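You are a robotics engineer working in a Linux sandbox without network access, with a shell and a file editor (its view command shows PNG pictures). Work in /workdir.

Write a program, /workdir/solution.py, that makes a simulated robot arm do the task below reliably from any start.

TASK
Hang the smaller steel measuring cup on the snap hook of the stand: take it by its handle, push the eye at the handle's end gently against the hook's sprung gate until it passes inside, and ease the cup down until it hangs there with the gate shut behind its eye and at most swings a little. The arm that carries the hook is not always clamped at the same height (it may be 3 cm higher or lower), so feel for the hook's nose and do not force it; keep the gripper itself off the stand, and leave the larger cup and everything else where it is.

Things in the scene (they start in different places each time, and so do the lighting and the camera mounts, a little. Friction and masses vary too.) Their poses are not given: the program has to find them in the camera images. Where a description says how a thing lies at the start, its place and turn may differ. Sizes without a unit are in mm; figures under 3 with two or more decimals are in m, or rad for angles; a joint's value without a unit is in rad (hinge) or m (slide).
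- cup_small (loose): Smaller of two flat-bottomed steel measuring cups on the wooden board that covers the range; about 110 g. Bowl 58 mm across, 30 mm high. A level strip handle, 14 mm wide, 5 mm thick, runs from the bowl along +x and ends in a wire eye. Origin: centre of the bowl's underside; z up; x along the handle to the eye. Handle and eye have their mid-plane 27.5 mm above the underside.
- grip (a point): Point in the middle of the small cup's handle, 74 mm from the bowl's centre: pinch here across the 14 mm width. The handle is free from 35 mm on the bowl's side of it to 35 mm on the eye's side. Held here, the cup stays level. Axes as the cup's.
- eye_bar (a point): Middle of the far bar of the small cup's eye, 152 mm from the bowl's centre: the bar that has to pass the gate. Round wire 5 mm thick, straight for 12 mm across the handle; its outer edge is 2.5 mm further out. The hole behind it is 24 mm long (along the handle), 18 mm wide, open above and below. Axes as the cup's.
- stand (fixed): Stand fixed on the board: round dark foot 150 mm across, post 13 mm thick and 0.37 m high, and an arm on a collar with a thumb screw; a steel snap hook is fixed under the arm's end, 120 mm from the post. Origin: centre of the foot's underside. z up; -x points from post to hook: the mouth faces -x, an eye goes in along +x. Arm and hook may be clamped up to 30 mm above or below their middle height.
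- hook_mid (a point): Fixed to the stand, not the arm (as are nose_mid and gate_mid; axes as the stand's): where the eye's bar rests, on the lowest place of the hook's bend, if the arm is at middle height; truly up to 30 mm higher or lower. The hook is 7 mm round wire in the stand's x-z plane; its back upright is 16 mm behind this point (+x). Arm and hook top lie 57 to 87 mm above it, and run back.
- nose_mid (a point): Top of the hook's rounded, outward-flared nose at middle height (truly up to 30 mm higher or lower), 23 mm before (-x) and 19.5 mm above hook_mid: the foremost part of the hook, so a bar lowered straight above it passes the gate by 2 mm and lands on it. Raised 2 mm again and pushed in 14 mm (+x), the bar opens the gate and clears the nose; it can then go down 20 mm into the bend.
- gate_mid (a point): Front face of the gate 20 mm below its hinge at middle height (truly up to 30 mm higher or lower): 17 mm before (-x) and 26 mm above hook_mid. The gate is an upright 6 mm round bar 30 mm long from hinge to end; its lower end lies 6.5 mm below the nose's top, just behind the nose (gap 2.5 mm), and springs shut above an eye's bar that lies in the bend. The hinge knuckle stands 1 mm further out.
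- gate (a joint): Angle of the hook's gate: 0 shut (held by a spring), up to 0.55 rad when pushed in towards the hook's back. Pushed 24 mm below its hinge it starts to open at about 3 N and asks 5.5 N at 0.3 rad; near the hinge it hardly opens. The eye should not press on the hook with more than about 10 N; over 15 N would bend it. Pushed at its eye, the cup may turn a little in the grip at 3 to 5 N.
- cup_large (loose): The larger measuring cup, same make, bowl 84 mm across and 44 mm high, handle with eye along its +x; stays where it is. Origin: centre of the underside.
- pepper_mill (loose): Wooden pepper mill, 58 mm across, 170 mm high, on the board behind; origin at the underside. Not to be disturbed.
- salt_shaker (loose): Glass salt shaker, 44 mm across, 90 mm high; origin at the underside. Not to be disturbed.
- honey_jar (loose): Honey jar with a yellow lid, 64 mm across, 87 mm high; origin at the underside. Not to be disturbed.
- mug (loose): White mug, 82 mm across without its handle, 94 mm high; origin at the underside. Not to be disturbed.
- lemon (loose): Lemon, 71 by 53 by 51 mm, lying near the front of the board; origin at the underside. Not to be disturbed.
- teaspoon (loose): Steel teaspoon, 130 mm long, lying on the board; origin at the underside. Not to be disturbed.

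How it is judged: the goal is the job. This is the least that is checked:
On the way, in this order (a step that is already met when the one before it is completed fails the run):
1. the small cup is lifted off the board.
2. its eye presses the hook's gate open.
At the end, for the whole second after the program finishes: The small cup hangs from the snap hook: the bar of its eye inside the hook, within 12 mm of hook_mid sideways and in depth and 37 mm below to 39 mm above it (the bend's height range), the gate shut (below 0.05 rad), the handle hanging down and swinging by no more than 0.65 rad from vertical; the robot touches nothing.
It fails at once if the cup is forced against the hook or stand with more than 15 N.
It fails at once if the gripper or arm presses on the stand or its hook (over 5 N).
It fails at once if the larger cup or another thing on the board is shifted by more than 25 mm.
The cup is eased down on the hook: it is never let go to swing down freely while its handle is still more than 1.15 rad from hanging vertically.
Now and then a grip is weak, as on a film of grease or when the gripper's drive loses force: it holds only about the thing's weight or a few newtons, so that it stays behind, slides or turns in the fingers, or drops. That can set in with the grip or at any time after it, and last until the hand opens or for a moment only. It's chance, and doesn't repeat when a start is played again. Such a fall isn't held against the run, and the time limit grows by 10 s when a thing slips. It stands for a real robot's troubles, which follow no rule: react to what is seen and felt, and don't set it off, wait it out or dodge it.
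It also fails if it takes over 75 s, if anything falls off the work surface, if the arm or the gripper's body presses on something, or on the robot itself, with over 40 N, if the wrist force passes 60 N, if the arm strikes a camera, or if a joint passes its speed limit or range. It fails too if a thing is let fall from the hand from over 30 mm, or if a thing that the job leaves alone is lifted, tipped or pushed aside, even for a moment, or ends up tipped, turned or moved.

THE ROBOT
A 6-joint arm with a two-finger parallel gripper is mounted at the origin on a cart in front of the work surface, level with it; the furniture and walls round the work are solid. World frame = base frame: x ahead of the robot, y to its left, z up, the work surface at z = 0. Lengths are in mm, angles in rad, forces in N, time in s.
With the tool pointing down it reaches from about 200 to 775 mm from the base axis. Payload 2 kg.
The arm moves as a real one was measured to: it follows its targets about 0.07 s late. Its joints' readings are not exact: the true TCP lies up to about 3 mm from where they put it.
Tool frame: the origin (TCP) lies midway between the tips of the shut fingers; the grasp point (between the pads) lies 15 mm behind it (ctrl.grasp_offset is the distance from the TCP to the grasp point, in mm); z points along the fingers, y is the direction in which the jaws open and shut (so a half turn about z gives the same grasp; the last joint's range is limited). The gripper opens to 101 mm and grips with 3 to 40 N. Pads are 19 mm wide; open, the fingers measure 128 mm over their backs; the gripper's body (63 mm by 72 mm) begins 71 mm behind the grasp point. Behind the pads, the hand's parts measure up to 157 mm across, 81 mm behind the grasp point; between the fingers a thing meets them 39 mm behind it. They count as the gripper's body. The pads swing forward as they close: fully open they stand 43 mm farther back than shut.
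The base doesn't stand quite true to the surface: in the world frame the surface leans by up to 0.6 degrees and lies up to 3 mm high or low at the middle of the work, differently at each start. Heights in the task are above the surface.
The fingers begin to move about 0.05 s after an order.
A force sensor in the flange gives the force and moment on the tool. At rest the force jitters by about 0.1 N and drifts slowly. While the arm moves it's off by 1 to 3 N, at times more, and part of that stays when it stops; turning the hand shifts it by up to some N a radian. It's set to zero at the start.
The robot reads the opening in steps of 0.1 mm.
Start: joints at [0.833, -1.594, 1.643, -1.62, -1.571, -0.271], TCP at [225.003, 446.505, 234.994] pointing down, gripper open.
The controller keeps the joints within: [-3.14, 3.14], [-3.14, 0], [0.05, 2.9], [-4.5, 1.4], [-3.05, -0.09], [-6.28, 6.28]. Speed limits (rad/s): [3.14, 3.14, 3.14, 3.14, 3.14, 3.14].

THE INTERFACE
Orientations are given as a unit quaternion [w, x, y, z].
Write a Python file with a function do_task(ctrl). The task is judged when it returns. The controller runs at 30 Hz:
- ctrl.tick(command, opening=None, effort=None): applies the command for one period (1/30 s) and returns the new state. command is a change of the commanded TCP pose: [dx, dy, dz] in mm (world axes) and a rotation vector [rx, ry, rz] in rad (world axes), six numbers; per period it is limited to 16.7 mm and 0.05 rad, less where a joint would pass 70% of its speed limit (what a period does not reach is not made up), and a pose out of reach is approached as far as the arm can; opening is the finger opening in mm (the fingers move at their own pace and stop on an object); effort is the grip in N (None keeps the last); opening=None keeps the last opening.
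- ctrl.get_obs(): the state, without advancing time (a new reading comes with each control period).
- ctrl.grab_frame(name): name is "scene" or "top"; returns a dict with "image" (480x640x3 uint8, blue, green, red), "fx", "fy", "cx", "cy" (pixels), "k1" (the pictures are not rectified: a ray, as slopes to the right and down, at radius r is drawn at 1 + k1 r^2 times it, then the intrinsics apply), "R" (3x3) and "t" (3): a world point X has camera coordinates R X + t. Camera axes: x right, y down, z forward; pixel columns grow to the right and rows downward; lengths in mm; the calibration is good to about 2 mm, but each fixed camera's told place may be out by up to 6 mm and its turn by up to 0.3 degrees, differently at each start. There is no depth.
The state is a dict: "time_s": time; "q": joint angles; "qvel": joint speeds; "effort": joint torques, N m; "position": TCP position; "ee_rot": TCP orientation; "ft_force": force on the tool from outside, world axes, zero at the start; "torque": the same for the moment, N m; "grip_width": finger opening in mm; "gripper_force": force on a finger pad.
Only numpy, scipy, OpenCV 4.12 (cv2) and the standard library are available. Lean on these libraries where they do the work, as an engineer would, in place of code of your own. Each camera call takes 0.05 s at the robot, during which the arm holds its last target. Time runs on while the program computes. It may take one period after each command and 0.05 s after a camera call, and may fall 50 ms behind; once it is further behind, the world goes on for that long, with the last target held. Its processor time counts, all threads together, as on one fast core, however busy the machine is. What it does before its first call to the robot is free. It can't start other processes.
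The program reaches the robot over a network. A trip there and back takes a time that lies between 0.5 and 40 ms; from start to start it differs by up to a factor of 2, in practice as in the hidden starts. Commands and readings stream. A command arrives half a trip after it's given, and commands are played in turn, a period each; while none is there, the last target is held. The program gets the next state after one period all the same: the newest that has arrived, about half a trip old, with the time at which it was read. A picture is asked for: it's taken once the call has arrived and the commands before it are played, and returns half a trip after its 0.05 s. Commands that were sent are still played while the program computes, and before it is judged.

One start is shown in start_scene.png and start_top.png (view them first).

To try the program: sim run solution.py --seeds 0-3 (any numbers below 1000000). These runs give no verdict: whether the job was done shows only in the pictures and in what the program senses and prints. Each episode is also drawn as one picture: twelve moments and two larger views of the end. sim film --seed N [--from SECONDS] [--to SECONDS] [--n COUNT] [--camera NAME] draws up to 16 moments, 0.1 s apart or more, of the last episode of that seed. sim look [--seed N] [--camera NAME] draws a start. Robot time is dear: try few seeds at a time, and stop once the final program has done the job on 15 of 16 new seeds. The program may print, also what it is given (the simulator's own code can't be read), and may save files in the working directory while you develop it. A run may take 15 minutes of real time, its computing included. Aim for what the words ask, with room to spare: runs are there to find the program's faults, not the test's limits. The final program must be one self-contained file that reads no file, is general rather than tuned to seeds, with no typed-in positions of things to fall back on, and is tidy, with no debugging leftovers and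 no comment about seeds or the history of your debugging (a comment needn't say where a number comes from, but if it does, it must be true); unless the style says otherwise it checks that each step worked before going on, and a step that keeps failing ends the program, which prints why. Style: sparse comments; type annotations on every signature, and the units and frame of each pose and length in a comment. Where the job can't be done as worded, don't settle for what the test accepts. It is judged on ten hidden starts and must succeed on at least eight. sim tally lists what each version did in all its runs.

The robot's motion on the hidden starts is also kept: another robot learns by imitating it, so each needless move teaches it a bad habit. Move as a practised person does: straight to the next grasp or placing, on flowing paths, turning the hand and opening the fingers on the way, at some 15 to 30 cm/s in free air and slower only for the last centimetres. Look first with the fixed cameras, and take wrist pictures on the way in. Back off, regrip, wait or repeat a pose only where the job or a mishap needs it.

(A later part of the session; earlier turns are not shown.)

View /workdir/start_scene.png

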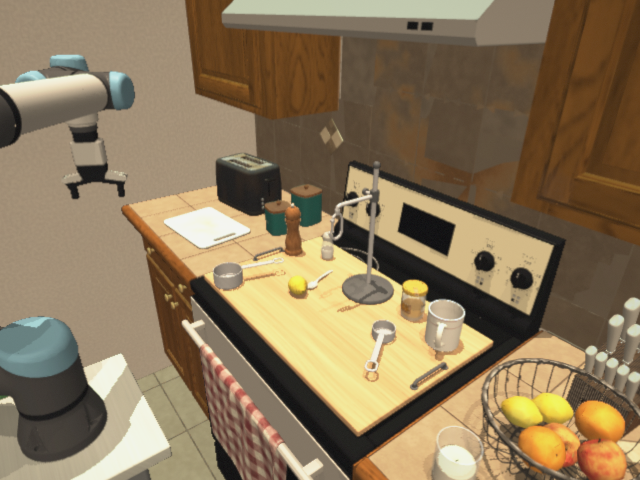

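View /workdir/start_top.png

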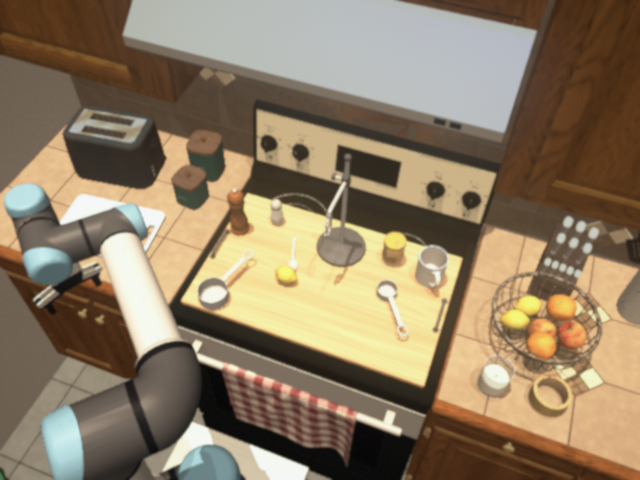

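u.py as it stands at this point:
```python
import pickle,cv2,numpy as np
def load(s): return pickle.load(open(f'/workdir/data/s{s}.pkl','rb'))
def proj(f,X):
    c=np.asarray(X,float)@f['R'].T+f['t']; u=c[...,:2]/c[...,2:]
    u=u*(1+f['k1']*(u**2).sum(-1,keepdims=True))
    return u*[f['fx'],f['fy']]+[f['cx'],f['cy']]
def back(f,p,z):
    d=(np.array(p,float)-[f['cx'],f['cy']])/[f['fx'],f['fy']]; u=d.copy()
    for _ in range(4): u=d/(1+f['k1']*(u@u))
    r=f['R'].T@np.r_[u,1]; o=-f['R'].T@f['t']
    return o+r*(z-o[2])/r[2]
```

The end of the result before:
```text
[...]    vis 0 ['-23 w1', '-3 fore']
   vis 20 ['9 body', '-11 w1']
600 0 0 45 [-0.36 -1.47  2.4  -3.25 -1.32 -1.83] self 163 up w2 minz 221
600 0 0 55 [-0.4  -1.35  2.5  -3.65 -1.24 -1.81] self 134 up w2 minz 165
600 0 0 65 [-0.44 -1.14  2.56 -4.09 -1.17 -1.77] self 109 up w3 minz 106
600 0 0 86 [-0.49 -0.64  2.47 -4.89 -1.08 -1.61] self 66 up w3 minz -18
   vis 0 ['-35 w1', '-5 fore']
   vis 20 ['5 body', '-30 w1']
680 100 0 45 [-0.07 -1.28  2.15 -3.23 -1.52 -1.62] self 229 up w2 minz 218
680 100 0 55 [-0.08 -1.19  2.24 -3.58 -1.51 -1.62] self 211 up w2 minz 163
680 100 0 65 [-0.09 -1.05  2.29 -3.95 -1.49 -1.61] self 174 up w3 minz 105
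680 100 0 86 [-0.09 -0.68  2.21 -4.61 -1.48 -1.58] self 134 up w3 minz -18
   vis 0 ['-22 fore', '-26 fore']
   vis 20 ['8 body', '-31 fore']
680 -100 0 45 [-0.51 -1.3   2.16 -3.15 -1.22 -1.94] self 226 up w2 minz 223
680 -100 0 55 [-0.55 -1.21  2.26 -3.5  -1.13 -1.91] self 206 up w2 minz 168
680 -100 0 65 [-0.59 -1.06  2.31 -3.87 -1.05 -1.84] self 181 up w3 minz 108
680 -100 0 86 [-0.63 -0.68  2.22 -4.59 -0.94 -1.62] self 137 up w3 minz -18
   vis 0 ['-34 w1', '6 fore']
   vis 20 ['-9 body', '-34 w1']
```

```bash
cd /workdir; python3 - <<'E'
from u import *
rows=[]
for s in (0,8,11,13):
    d=load(s); r=[]
    for cam,(x0,y0) in (('scene',(190,170)),('top',(160,140))):
        f=d[cam][0]; im=f['image'].astype('f')
        xs,ys=np.meshgrid(np.arange(480,850,10.),np.arange(-300,300,10.))
        P=proj(f,np.stack([xs,ys,0*xs],-1)).astype('f')
        w=np.median(cv2.remap(im,P[...,0],P[...,1],1).reshape(-1,3),0); print(w)
        k=w[0]/w[2]
        c=(im[...,0]-k*im[...,2])/(1-k)
        r+= [c[y0:y0+250,x0:x0+300]+30,(c/(im[...,2]+25))[y0:y0+250,x0:x0+300]*230+30]
    rows.append(np.hstack(r))
cv2.imwrite('a.png',cv2.resize(np.vstack(rows).clip(0,255).astype('u1'),None,fx=1.6,fy=1.6,interpolation=cv2.INTER_CUBIC))
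# rectified cup
out=[]
for s,px in ((7,(355,345)),(12,(370,385)),(1,(343,363))):
    d=load(s); c=back(d['scene'][0],px,27.5); r=[]
    for cam in ('scene','top'):
        f=d[cam][0]
        xs,ys=np.meshgrid(np.arange(-110,110,.4),np.arange(-110,110,.4))
        P=proj(f,np.stack([xs,ys,0*xs],-1)+c).astype('f')
        r.append(cv2.remap(f['image'],P[...,0],P[...,1],cv2.INTER_CUBIC))
    out.append(np.vstack(r))
cv2.imwrite('b.png',np.hstack(out))
E
```

View /workdir/a.png

View /workdir/b.png

```text
[149.01562 214.90918 244.90137]
[159.625   221.23438 252.     ]
[141.72217 219.57715 243.95801]
[159.41406 231.26562 247.82227]
[131.40625 196.98438 239.     ]
[155.86621 221.      252.     ]
[139.07812 212.90234 242.49854]
[154.0586  222.79053 251.29688]
```

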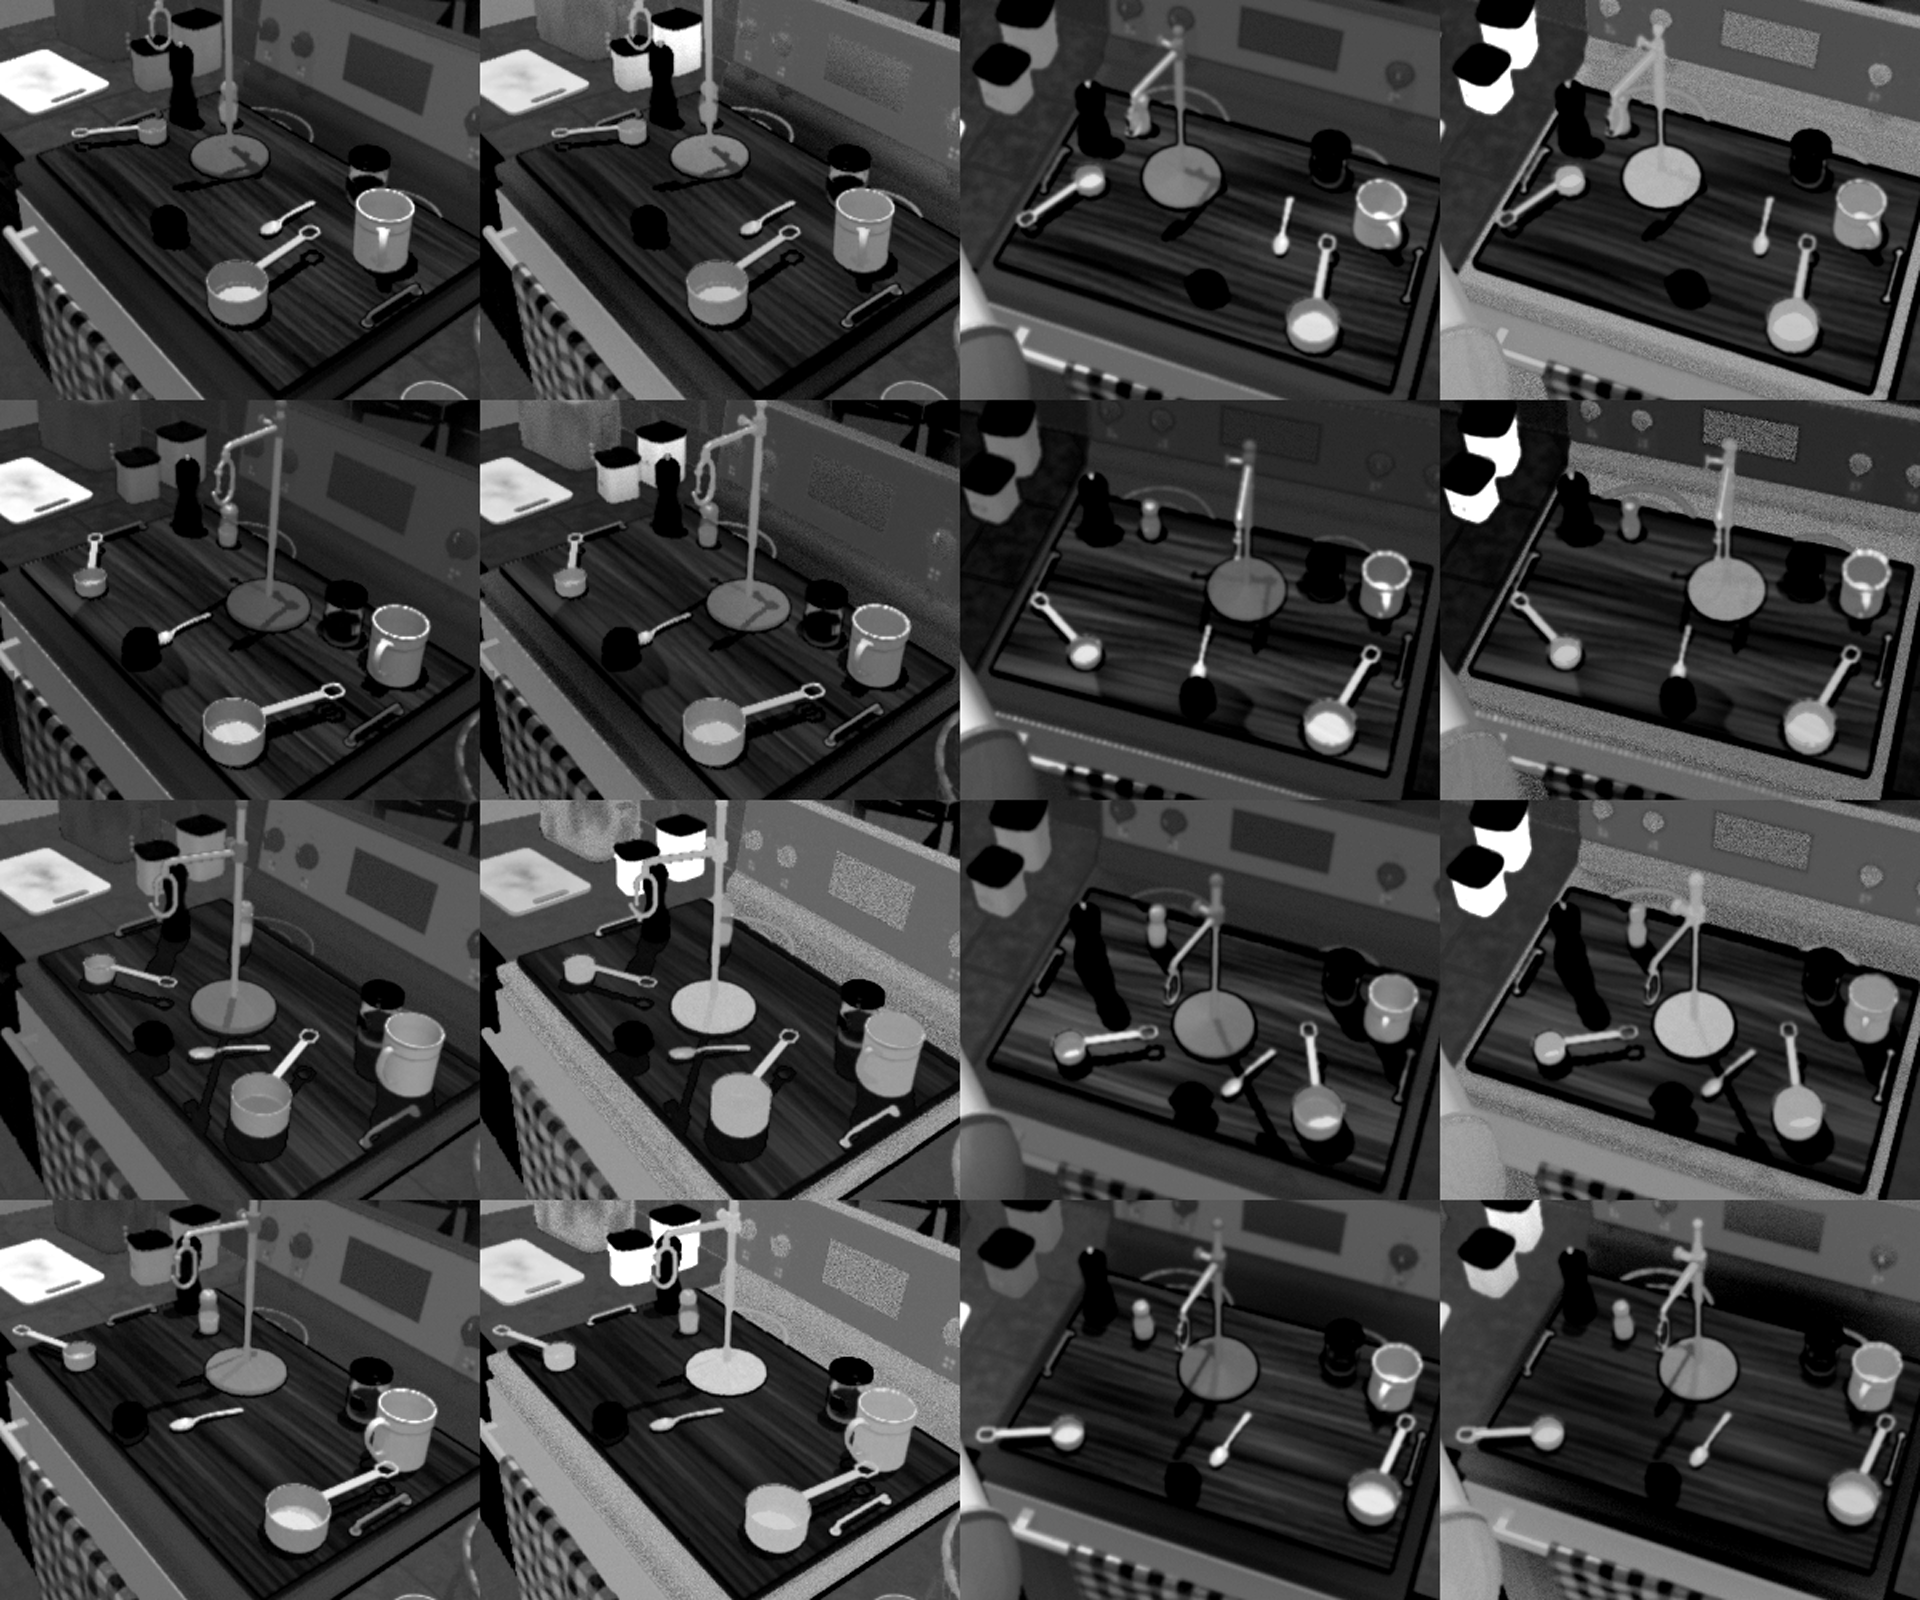

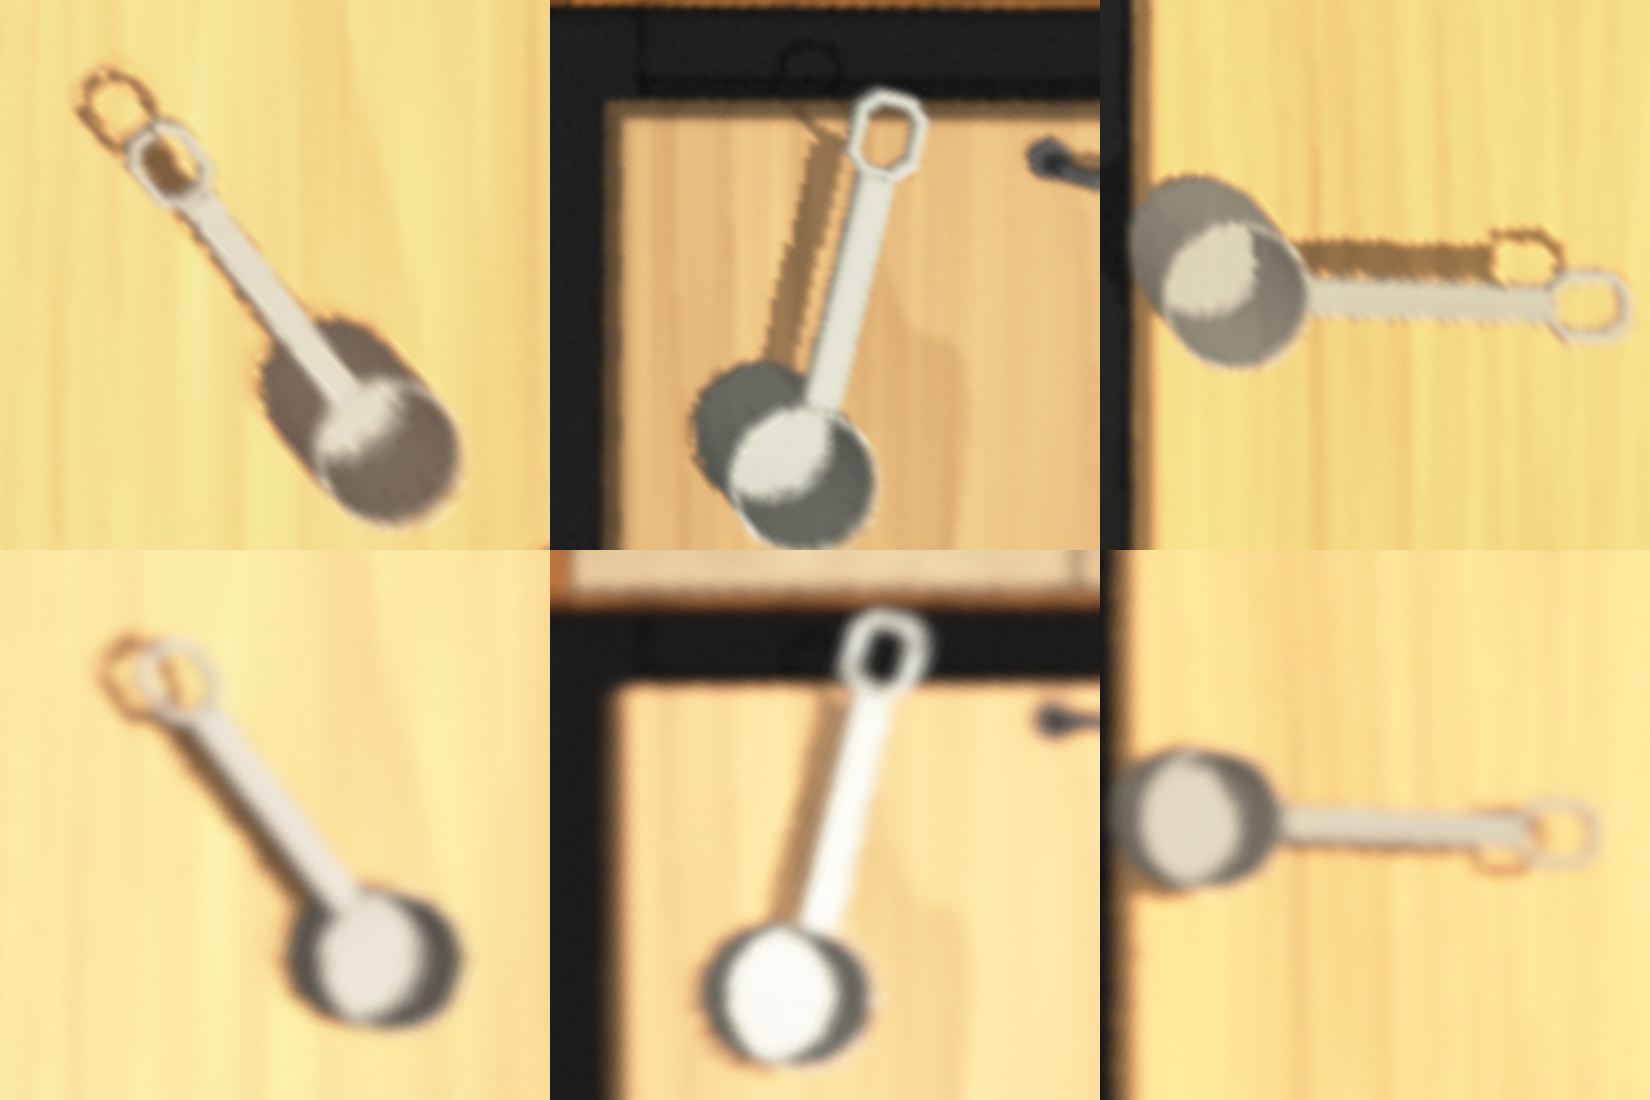

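```bash
cd /workdir; cat > vis.py <<'E'
from typing import Any, Callable
import cv2
import numpy as np
from scipy import ndimage
from scipy.optimize import minimize
from scipy.spatial.transform import Rotation
Array = np.ndarray
UP=np.array([0,0,1.])
def rot(yaw, pitch=0., roll=0.):
    return Rotation.from_euler("ZYX", [yaw, -pitch, roll]).as_matrix()
def ring(r, z, n=32):
    a = np.arange(n) * 2 * np.pi / n
    return np.c_[r * np.cos(a), r * np.sin(a), np.full(n, z)]
def drum(r, z0, z1): return np.r_[ring(r, z0), ring(r, z1)]
SPHERE = np.concatenate([ring(np.cos(a), np.sin(a), 12) for a in np.linspace(-1.5, 1.5, 7)])
def wire(pts, r): return [np.r_[SPHERE * r + a, SPHERE * r + b] for a, b in zip(pts, pts[1:])]
# cup frame: origin at eye bar
EYE = wire([(x, y, 0) for x, y in [(-29,5),(-22,11.5),(-6,11.5),(0,6),(0,-6),(-6,-11.5),(-22,-11.5),(-29,-5),(-29,5)]], 2.5)
CUP = EYE + [np.array([(x, y, z) for x in (-124, -29) for y in (-7, 7) for z in (-2.5, 2.5)], float), drum(29, -27.5, 2.5) - (152, 0, 0)]
class View:
    def __init__(s, f):
        s.R, s.t, s.k1 = np.array(f["R"]), np.array(f["t"]), f["k1"]
        s.f, s.c = np.array([f["fx"], f["fy"]]), np.array([f["cx"], f["cy"]])
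        s.eye = -s.R.T @ s.t
        s.image = f["image"].astype(np.float32)
        board = s.plan(s.image, 0)[::3, ::3].reshape(-1, 3)
        wood = np.median(board[board[:, 2] > np.median(board[:, 2])], axis=0)
        k = wood[0] / wood[2]
        blue, red = s.image[..., 0], s.image[..., 2]
        grey = (blue - k * red) / (1 - k)
        s.steel = cv2.GaussianBlur(np.minimum(grey, 2.6 * red - grey).clip(-10), (0, 0), 0.5)
    def project(s, X):
        c = X @ s.R.T + s.t; u = c[..., :2] / c[..., 2:]
        return u * (1 + s.k1 * (u * u).sum(-1, keepdims=True)) * s.f + s.c
    def plan(s, im, z):
        return cv2.remap(im, s.project(GRID + z * UP).astype(np.float32), None, cv2.INTER_LINEAR)
    def outline(s, parts, R, p):
        """Silhouette samples: model points, outward picture normals, part index."""
        pts, nrm, idx = [], [], []
        pix = [s.project(v @ R.T + p) for v in parts]
        lo = np.concatenate(pix).min(0) - 4
        mask = np.zeros((4 * (np.concatenate(pix).max(0) + 4 - lo)).astype(int)[::-1], np.uint8)
        for i, (v, u) in enumerate(zip(parts, pix)):
            h = cv2.convexHull(u.astype(np.float32), returnPoints=False)[:, 0]
            cv2.fillConvexPoly(mask, np.rint(4 * (u[h] - lo)).astype(np.int32), 1)
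            h = np.r_[h, h[0]]
            d = np.diff(u[h], axis=0); n = np.linalg.norm(d, axis=1); arc = np.r_[0, np.cumsum(n)]
            at = np.arange(0.5, arc[-1], 1.0); k = np.searchsorted(arc, at) - 1
            pts.append(v[h[k]] + ((at - arc[k]) / n[k])[:, None] * (v[h[k + 1]] - v[h[k]]))
            nrm.append(d[k, ::-1] / n[k, None] * (1, -1)); idx.append(np.full(len(k), i))
        pts, nrm, idx = map(np.concatenate, (pts, nrm, idx))
        x, y = np.rint(4 * (s.project(pts @ R.T + p) + 1.2 * nrm - lo)).astype(int).T
        free = mask[y, x] == 0
        return pts[free], nrm[free], idx[free]
    def contrast(s, pix, nrm):
        both = np.stack([pix - nrm, pix + nrm])
        a, b = ndimage.map_coordinates(s.steel, [both[..., 1], both[..., 0]], output=float, order=1)
        return np.arcsinh((a - b) / 30)
STEP=3.
GRID = np.stack(np.meshgrid(np.arange(360, 930, STEP), np.arange(-420, 420, STEP), [0.], indexing="ij"), -1)[:, :, 0]
def disc(r, w):
    n = int((r + w) / STEP); d = np.hypot(*np.mgrid[-n:n + 1, -n:n + 1]) * STEP
    a, b = (d < r - 2) & (d > r - 2*w), (d > r + 2) & (d < r + w)
    return (a / a.sum() - b / b.sum()).astype(np.float32)
def shifts(r, step=1.):
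    a = np.arange(-r, r + .01, step); return np.stack(np.meshgrid(a, a), -1).reshape(-1, 2)
def best_shift(v, pix, nrm, r):
    sh = shifts(r); sc = v.contrast(pix + sh[:, None], nrm).mean(1)
    return sh[sc.argmax()], sc.max()
def polish(score, x0, scale):
    r = minimize(lambda d: -score(x0 + d * scale), np.zeros(len(x0)), method="L-BFGS-B", jac="3-point", options=dict(finite_diff_rel_step=0.15, maxiter=15, ftol=1e-4, maxls=6))
    return x0 + r.x * scale, -r.fun
def find_foot(v):
    im = v.plan(v.image, 5); st = v.plan(v.steel, 5)
    m = (im[..., 2] < 165) & (st > 25)
    r = cv2.filter2D(m.astype(np.float32) - (im[..., 2] > 185), -1, disc(76, 20))
    return GRID[np.unravel_index(r.argmax(), r.shape)]
E
cat > t1.py <<'E'
from vis import *
from u import load,back
acc=[]
for s in range(16):
    d=load(s); V=[View(d[c][0]) for c in ('scene','top')]
    F=[]
    for v,c in zip(V,('scene','top')):
        p=find_foot(v); P,N,_=v.outline([drum(75,0,6),drum(6.5,0,370)],np.eye(3),p); pix=v.project(P+p)
        sh,_=best_shift(v,pix,N,3); sh,sc=polish(lambda x:v.contrast(pix+x,N).mean(),sh,1.)
        F.append(back(d[c][0],v.project(p)+sh,0))
    yaws=np.arange(-.9,.9,.02); hs=np.arange(260,365,2.)
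    S=np.zeros((len(yaws),len(hs)))
    for v,p in zip(V,F):
        for i,y in enumerate(yaws):
            R=rot(y);P,N,_=v.outline(wire([(-15,0,0),(-115,0,0)],5),R,p+310*UP)
            S[i]+=v.contrast(v.project(P@R.T+p+hs[:,None,None]*UP),N).mean(1)
    i,j=np.unravel_index(S.argmax(),S.shape); print(s,F[0].round(1),F[1].round(1),yaws[i].round(2),hs[j],S.max().round(2))
    xs,zs=np.meshgrid(np.arange(-165,30,.2),np.arange(30,-110,-.2))
    X=np.stack([xs,0*xs,zs+hs[j]],-1)@rot(yaws[i]).T+F[0]
    acc.append(cv2.remap(V[0].steel/(V[0].image[...,2]+25),V[0].project(X).astype('f'),None,cv2.INTER_CUBIC))
m=np.mean(acc,0)
for it in range(2):
  for k,a in enumerate(acc):
    r=cv2.matchTemplate(a,m[30:-30,30:-30],cv2.TM_CCOEFF_NORMED); l=cv2.minMaxLoc(r)[3]
    acc[k]=np.roll(a,(30-l[1],30-l[0]),(0,1))
  m=np.mean(acc,0)
np.save('meanhook.npy',m)
o=cv2.cvtColor((m*330).clip(0,255).astype('u1'),8)
o=cv2.resize(o,None,fx=2,fy=2); o[::100]=(0,0,160); o[:,50::100]=(0,0,160); o[:,450]=(0,200,0);o[300]=(0,200,0)
cv2.imwrite('a.png',o)
E
python3 t1.py
```

View /workdir/a.png

```text
0 [757.6 140.4   0. ] [748.4 104.4   0. ] -0.2 346.0 2.8
1 [723.5 148.7   0. ] [710.5 131.3   0. ] 0.24 310.0 3.04
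2 [684.7 -66.1   0. ] [691.  -90.1   0. ] -0.18 328.0 2.84
3 [634.4 -91.9   0. ] [ 634.8 -112.6    0. ] 0.06 296.0 2.95
4 [778.8  -5.6   0. ] [766.7 -34.7   0. ] -0.18 332.0 3.05
5 [770.2 164.9   0. ] [763.2 135.    0. ] -0.08 294.0 2.65
6 [742.  -60.9   0. ] [732.8 -87.3   0. ] -0.06 354.0 3.46
7 [757.   88.5   0. ] [756.6  66.9   0. ] -0.08 310.0 2.86
8 [760.6 -17.7   0. ] [750.1 -41.9   0. ] 0.14 346.0 3.19
9 [795.8  99.2   0. ] [795.7  68.5   0. ] 0.14 338.0 3.2
10 [813.2  -4.3   0. ] [801.6 -32.7   0. ] -0.1 328.0 2.3
11 [658.5  16.5   0. ] [ 6.509e+02  2.000e-01 -0.000e+00] -0.24 298.0 3.24
12 [749.  -24.9   0. ] [748.1 -43.1   0. ] -0.14 314.0 3.34
13 [750.2  66.5   0. ] [752.1  43.8   0. ] -0.1 296.0 3.29
14 [780.1 127.5   0. ] [767.6 102.1  -0. ] 0.18 332.0 2.93
15 [756.3 -70.9   0. ] [754.5 -79.6   0. ] -0.14 328.0 2.8
```

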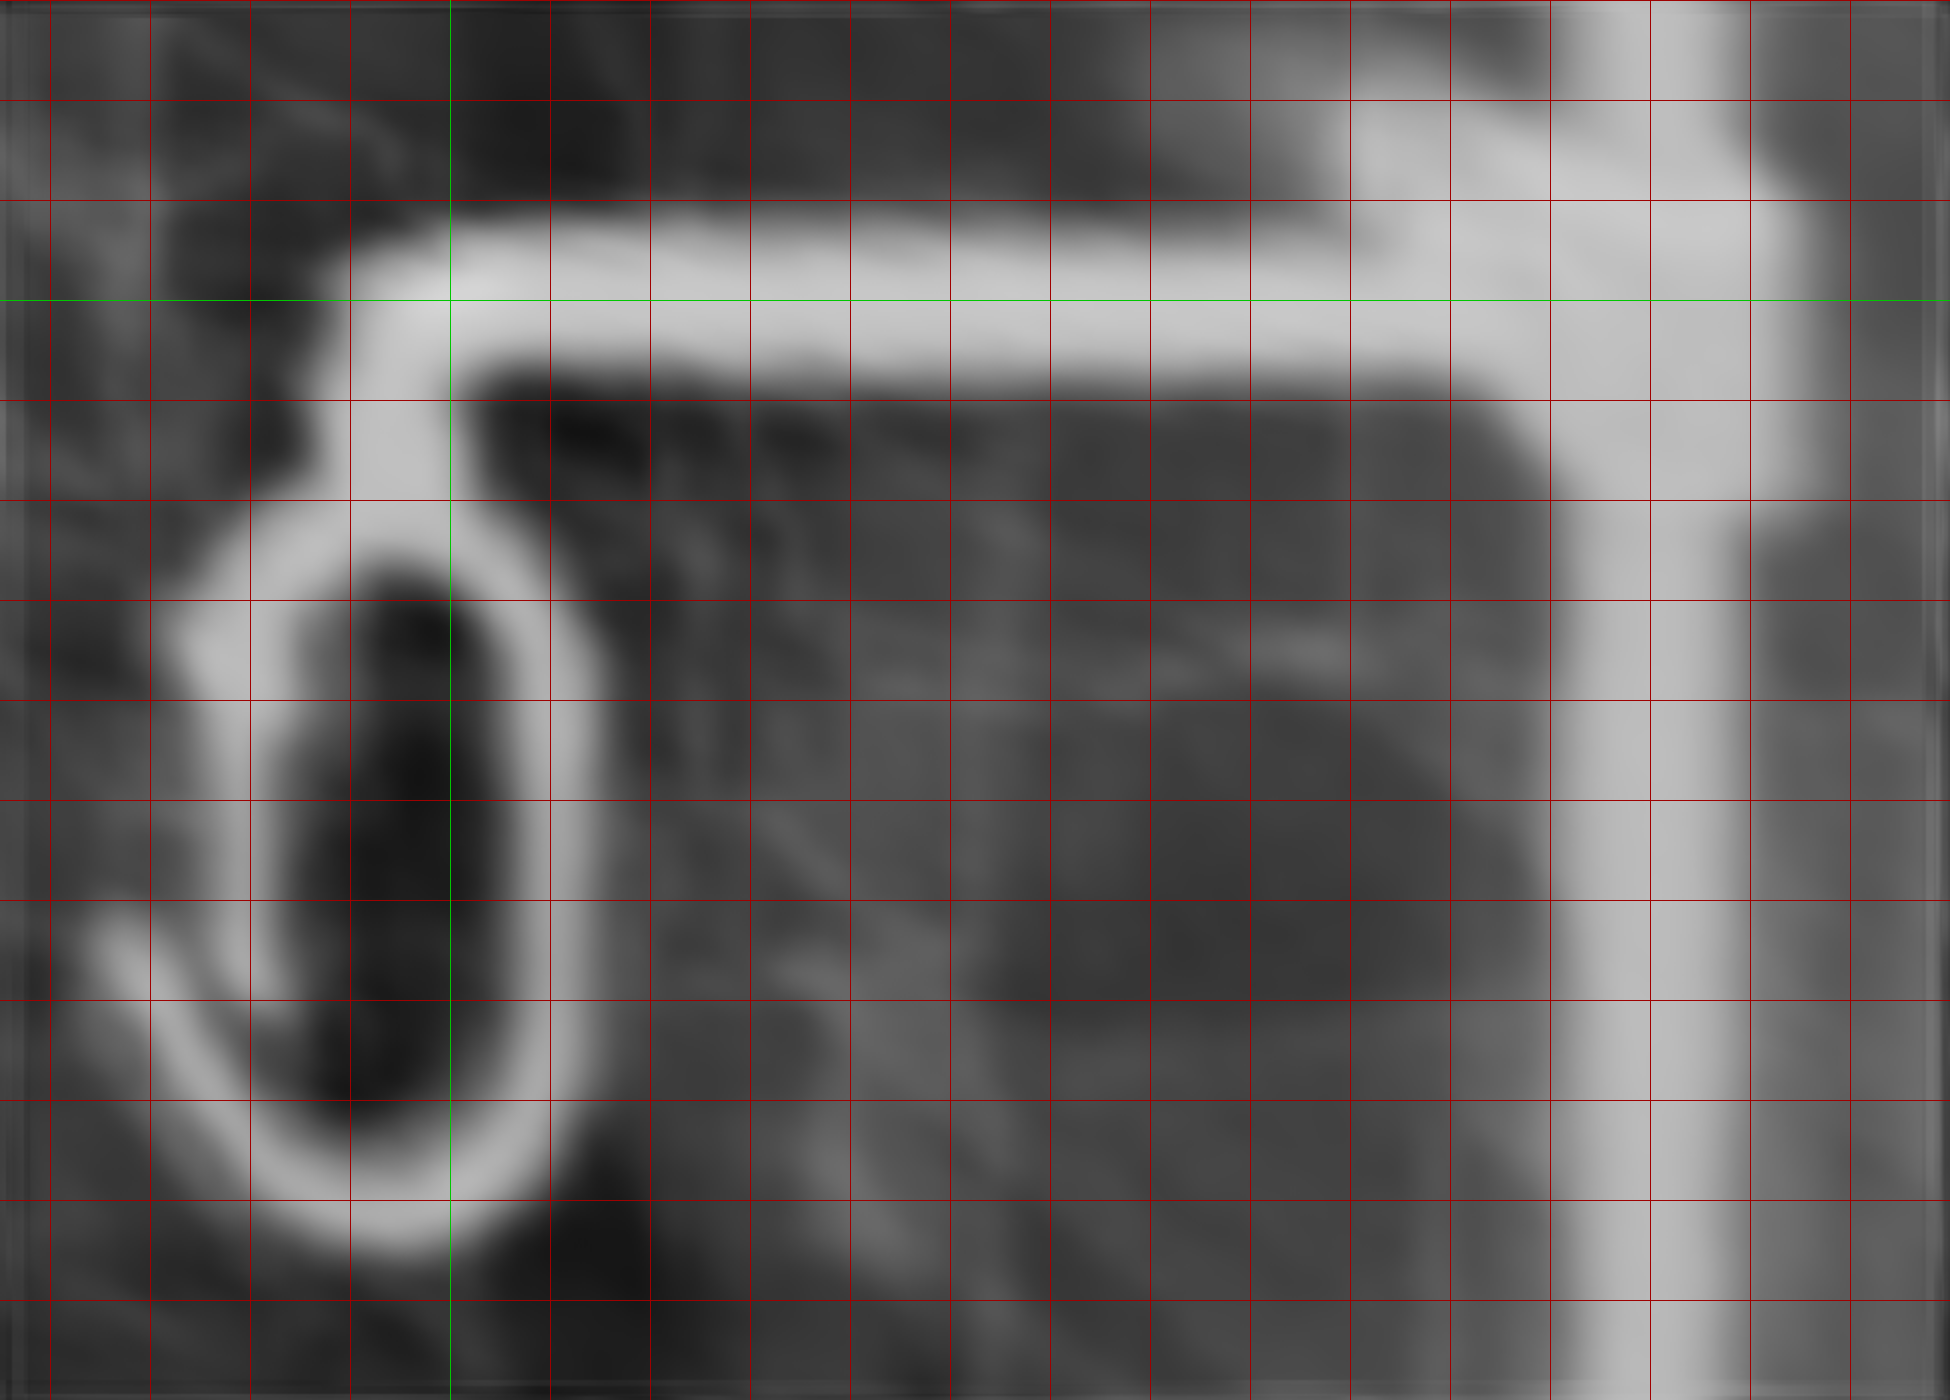

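```bash
cd /workdir; cat >> vis.py <<'E'
BOARD=18.
def fit_cup(v, bar, yaw, roll=0., r=3):
    R = rot(yaw, 0, roll); P, N, _ = v.outline(CUP, R, bar); mid = bar - 90 * R[:, 0]; P = P + (90, 0, 0)
    sh, _ = best_shift(v, v.project(P @ R.T + mid), N, r)
    J = np.array([v.project(mid + e) - v.project(mid) for e in np.eye(3)[:2]]).T
    x, sc = polish(lambda x: v.contrast(v.project(P @ rot(x[2], 0, roll).T + (x[0], x[1], bar[2])), N).mean(), np.r_[mid[:2] + np.linalg.solve(J, sh), yaw], np.array([3, 3, .05]))
    return np.r_[x[:2], bar[2]] + 90 * rot(x[2])[:, 0], x[2], sc
def cup_candidates(v, n=10):
    st = np.arcsinh(v.plan(v.steel, BOARD + 15).clip(0) / 40)
    r = cv2.filter2D(st, -1, disc(30, 14))
    pk = np.argwhere(r == cv2.dilate(r, np.ones((13, 13))))
    pk = pk[np.argsort(-r[tuple(pk.T)])[:n]]
    yaws = np.arange(0, 2 * np.pi, .035); along = np.c_[np.cos(yaws), np.sin(yaws), 0 * yaws]; across = np.cross(UP, along)
    out = []
    for i, j in pk:
        c = GRID[i, j] + (BOARD + 27.5) * UP
        X = c + np.arange(45, 122, 5.)[:, None, None] * along + np.array([-14, 0, 14.])[:, None, None, None] * across
        u = v.project(X); a, b, d = ndimage.map_coordinates(v.steel, [u[..., 1], u[..., 0]], order=1)
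        s = np.arcsinh((b - np.maximum(a, d)) / 40).mean(0); k = s.argmax()
        out.append((s[k] * r[i, j], c + 152 * along[k], yaws[k]))
    return sorted(out, key=lambda o: -o[0])
E
cat > t2.py <<'E'
from vis import *
from u import load,back
import time
np.set_printoptions(precision=1,suppress=True)
zs=[]
for s in range(16):
    d=load(s); t=time.process_time(); V=[View(d[c][0]) for c in ('scene','top')]
    res=[]
    for sc,bar,yaw in cup_candidates(V[1])[:3]:
        b=fit_cup(V[1],bar,yaw); a=fit_cup(V[0],b[0],b[1],r=8); res.append((a[2]+b[2],a,b,sc))
    res.sort(key=lambda r:-r[0]); _,a,b,_=res[0]
    da,db=[(p-v.eye)/(p-v.eye)[2] for p,v in ((a[0],V[0]),(b[0],V[1]))]
    z=BOARD-(a[0]-b[0])@(da-db)/((da-db)@(da-db)); zs.append(z)
    print(s,a[0],b[0],'%.3f %.3f'%(a[1],b[1]),['%.2f/%.2f'%(r[0],r[3]) for r in res],'z %.1f t %.2f'%(z,time.process_time()-t))
print(np.mean(zs),np.std(zs))
E
python3 t2.py
```

```text
0 [527.5 347.   45.5] [526.5 323.3  45.5] 2.648 2.669 ['3.05/3.04', '1.52/1.56', '1.28/1.19'] z 36.8 t 0.24
1 [ 615.1 -217.8   45.5] [ 606.3 -214.1   45.5] 0.025 0.031 ['2.87/2.67', '1.46/1.08', '0.86/0.88'] z 15.8 t 0.32
2 [ 642.6 -230.7   45.5] [ 653.6 -236.5   45.5] 5.610 5.629 ['2.91/2.66', '1.39/0.92', '1.20/0.89'] z 21.2 t 0.34
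3 [623.1 272.   45.5] [624.8 267.2  45.5] 0.695 0.698 ['2.63/2.80', '2.14/1.48', '2.08/1.43'] z 21.8 t 0.34
4 [508.9 110.9  45.5] [505.3  95.5  45.5] 4.725 4.700 ['3.09/3.23', '1.52/1.85', '1.02/1.29'] z 34.3 t 0.30
5 [453.1 201.7  45.5] [452.3 191.9  45.5] 2.782 2.789 ['2.96/2.68', '2.36/2.13', '0.98/1.01'] z 27.0 t 0.32
6 [ 622.6 -230.2   45.5] [ 620.2 -240.1   45.5] 0.133 0.145 ['3.50/3.77', '1.79/1.78', '1.44/1.18'] z 32.3 t 0.29
7 [ 524.6 -256.    45.5] [ 531.3 -256.    45.5] 4.061 4.058 ['2.89/3.17', '2.63/1.86', '0.90/1.23'] z 16.4 t 0.30
8 [602.1 320.6  45.5] [596.6 313.4  45.5] 0.990 1.006 ['3.07/3.29', '2.38/1.97', '1.25/1.39'] z 25.0 t 0.32
9 [548.6 -72.9  45.5] [554.9 -84.3  45.5] 1.397 1.419 ['3.00/3.54', '1.83/1.35', '0.95/1.51'] z 29.9 t 0.30
10 [628.  263.3  45.5] [621.4 244.7  45.5] 6.202 6.207 ['2.92/2.95', '1.31/1.18', '0.75/0.96'] z 34.8 t 0.30
11 [576.3  78.5  45.5] [573.4  79.7  45.5] 5.234 5.205 ['2.86/2.09', '1.45/1.62', '0.96/0.92'] z 17.2 t 0.34
12 [ 533.9 -382.7   45.5] [ 533.9 -384.1   45.5] 4.944 4.920 ['3.57/4.22', '2.38/2.00', '1.60/1.72'] z 20.2 t 0.30
13 [437.7 381.1  45.5] [444.  373.5  45.5] 1.991 2.006 ['3.20/3.32', '2.42/1.81', '1.49/1.23'] z 24.0 t 0.31
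14 [527.4 -16.6  45.5] [523.6 -20.8  45.5] 1.678 1.689 ['3.24/3.34', '1.65/1.24', '1.33/1.33'] z 23.0 t 0.32
15 [621.6 252.4  45.5] [616.1 251.4  45.5] 6.239 6.238 ['3.40/3.63', '2.44/2.76', '1.53/1.34'] z 19.8 t 0.27
24.95990936178343 6.622548416009369
```

```bash
cd /workdir; cat > probe.py <<'E'
import numpy as np, pickle
def do_task(ctrl):
    cmd=ctrl.get_obs()['position'].copy(); log=[]
    def go(p,T,op=0):
        nonlocal cmd
        a=cmd.copy(); n=int(T*30)
        for i in range(1,n+1):
            s=i/n; s=s**3*(10-15*s+6*s*s); q=a+s*(np.array(p)-a); log.append(ctrl.tick(np.r_[q-cmd,0,0,0],op,20)); cmd=q
    go((470,120,130),2.2); go((480,60,45),1.0)
    for _ in range(8): o=ctrl.tick(np.zeros(6)); log.append(o)
    f0=o['ft_force']; k=len(log)
    while cmd[2]>-8:
        o=ctrl.tick([0,0,-.3,0,0,0]); cmd[2]-=.3; log.append(o)
        if o['ft_force'][2]-f0[2]>4: break
    go(cmd+(0,0,10),.4)
    np.set_printoptions(precision=2,suppress=True)
    for o in log[:k:8]+log[k:-18:6]+log[-18:-4]: print(o['time_s'],o['position'],o['ft_force'],o['torque']*1000,o['grip_width'])
E
sim run probe.py --seeds 6
sed -i 's/^BOARD=18./BOARD=24./; s/v.plan(v.image, 5); st = v.plan(v.steel, 5)/v.plan(v.image, BOARD+5); st = v.plan(v.steel, BOARD+5)/; s/return GRID\[np.unravel_index(r.argmax(), r.shape)\]/return GRID[np.unravel_index(r.argmax(), r.shape)]+BOARD*UP/' vis.py
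sed -i 's/v.project(p)+sh,0)/v.project(p)+sh,BOARD)/; s/np.arange(260,365,2.)/np.arange(250,365,2.)/' t1.py; python3 t1.py
```

View /workdir/a.png

```text
seed 6: ran (7.57 s)
  peaks (forces smoothed over 0.04 s; joint_speed as a share of its limit): {'wrist_N': 12.36, 'joint_speed': 0.25}
  printed:
    0.0333 [225.   446.51 234.99] [-0.03  0.05  0.03] [-5.47 -4.02  0.86] 100.72399999999999
    0.3 [227.76 442.77 233.74] [-0.63  0.04  0.44] [62.69 51.78 11.32] 78.672
    0.5667 [245.71 419.   226.15] [-0.31  0.66  0.31] [63.38 51.4  -6.96] 36.504999999999995
    0.8333 [283.39 368.89 210.05] [0.07 0.71 1.42] [42.72 23.24  1.45] 2.682
    1.1 [335.16 299.98 187.89] [-0.81  0.15 -0.26] [  9.83  17.84 -29.4 ] -0.0
    1.3667 [389.72 227.21 164.48] [ 0.54 -1.1  -0.71] [-34.61   7.07 -18.66] -0.0
    1.6333 [434.74 167.03 145.1 ] [-1.29 -0.49 -0.76] [-73.97 -42.76 -16.51] -0.0
    1.9 [461.6  131.11 133.51] [-0.6   0.29 -0.37] [-44.78 -42.66 -16.82] -0.0
    2.1667 [469.75 120.25 130.03] [-0.15  0.45 -0.06] [-20.26 -16.32   3.54] -0.0
    2.4333 [470.52 117.51 126.47] [-0.61  0.29  0.39] [ 54.5   22.22 -15.68] -0.0
    2.7 [474.06  96.66  96.99] [-0.51  1.23  0.54] [ 6.25  1.7  -1.4 ] -0.0
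    2.9667 [478.31  69.4   58.19] [-0.46 -0.91 -1.08] [-62.07 -35.94  16.94] -0.0
    3.2333 [479.85  60.    44.93] [0.2  0.33 0.4 ] [ -9.98 -20.62   6.14] -0.0
    3.5 [480.    60.    44.98] [ 0.3  -0.06  0.38] [ 0.82 -2.07 10.74] -0.0
    3.7 [479.98  59.99  43.41] [-0.55  0.1  -0.12] [  2.83  23.   -23.5 ] -0.0
    3.9 [480.    60.01  41.63] [-0.38  0.23 -0.15] [ 20.89   9.19 -11.23] -0.0
    4.1 [479.99  60.01  39.83] [-0.24 -0.01  0.13] [ 7.19 17.76  1.33] -0.0
    4.3 [480.    60.    38.03] [-0.39  0.15  0.5 ] [-0.52  5.47 -1.48] -0.0
    4.5 [480.    60.    36.23] [-0.07 -0.7  -0.17] [-5.68 13.02 -7.04] -0.0
    4.7 [480.    60.01  34.43] [-0.69 -0.38  0.37] [-15.2   14.25 -21.63] -0.0
    4.9 [479.98  60.    32.63] [-0.66  0.46 -0.05] [  7.21  19.49 -26.1 ] -0.0
    5.1 [480.    60.01  30.82] [-0.35 -0.31  0.07] [  2.21  35.67 -29.39] -0.0
    5.3 [479.98  60.01  29.01] [-0.73  0.    0.13] [ -2.02  20.95 -31.67] -0.0
    5.5 [480.01  60.    27.24] [-0.42  0.01  1.15] [-29.13  -1.27 -31.3 ] -0.0
    5.7 [479.99  60.01  25.44] [-0.26  0.23  0.58] [-8.95 -5.82  6.81] -0.0
    5.7333 [479.98  60.    25.12] [-0.32  0.16  0.67] [-5.51 -0.39 -1.17] -0.0
    5.7667 [479.99  60.01  24.83] [-0.87  0.26  0.97] [ -2.83  19.15 -14.85] -0.0
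    5.8 [479.99  60.01  24.53] [-0.93 -0.05  0.37] [  0.48   9.6  -24.27] -0.0
    5.8333 [480.01  60.01  24.24] [-0.72 -0.19  0.42] [-13.63   5.7  -17.8 ] -0.0
    5.8667 [479.99  60.01  23.94] [-2.03  0.03  8.18] [ 22.96 671.13   7.88] 0.0
    5.9 [480.16  59.93  23.91] [-5.26  0.2  14.45] [  59.16 1812.36    8.36] 0.149
    5.9333 [480.17  59.95  23.93] [-5.09  0.09 13.1 ] [  66.3  1746.1    21.82] 0.149
    5.9667 [480.07  59.96  24.  ] [-2.46  0.34  5.1 ] [ 57.88 815.41   7.69] 0.149
    6.0 [479.99  60.    24.22] [-0.27  0.33 -0.65] [24.27 17.83 -8.42] 0.0
    6.0333 [479.91  60.01  24.83] [-0.24  0.69 -0.42] [34.13 14.34 15.82] 0.0
    6.0667 [479.9   60.02  25.85] [-0.5   0.31  0.04] [28.44 -1.33  8.42] -0.0
    6.1 [479.9   60.02  27.18] [-1.22 -0.17  0.71] [-16.26  11.61 -21.52] -0.0
    6.1333 [479.92  60.02  28.64] [-0.17  0.27  0.62] [ 7.6  -7.53  8.97] -0.0
seed 6 drawn, picture: /workdir/pics/film_17_6.png
1 run
0 [732.8 108.   24. ] [727.   95.7  24. ] -0.26 334.0 3.21
1 [702.2 119.   24. ] [700.8 126.1  24. ] 0.24 300.0 3.03
2 [663.6 -90.2  24. ] [677.3 -94.5  24. ] -0.2 316.0 3.04
3 [ 614.9 -113.8   24. ] [ 622.7 -114.3   24. ] 0.06 284.0 2.93
4 [756. -30.  24.] [757.2 -37.7  24. ] -0.18 320.0 2.91
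5 [746.5 133.5  24. ] [750.  127.6  24. ] -0.1 284.0 2.81
6 [720.6 -83.7  24. ] [725.7 -89.4  24. ] -0.04 344.0 3.31
7 [732.3  58.4  24. ] [738.9  60.   24. ] -0.1 300.0 3.15
8 [737.3 -41.7  24. ] [739.4 -44.8  24. ] 0.14 334.0 3.2
9 [771.1  71.   24. ] [783.6  64.6  24. ] 0.14 326.0 3.2
10 [788.3 -29.3  24. ] [786.6 -38.   24. ] -0.14 316.0 2.61
11 [638.1  -8.7  24. ] [630.3  -6.5  24. ] -0.28 290.0 2.75
12 [726.7 -49.   24. ] [735.1 -45.9  24. ] -0.14 302.0 3.33
13 [727.3  38.7  24. ] [743.3  40.3  24. ] -0.08 288.0 3.13
14 [755.4  97.3  24. ] [749.9  95.7  24. ] 0.18 322.0 3.04
15 [732.3 -94.6  24. ] [738.4 -84.1  24. ] -0.16 316.0 3.21
```

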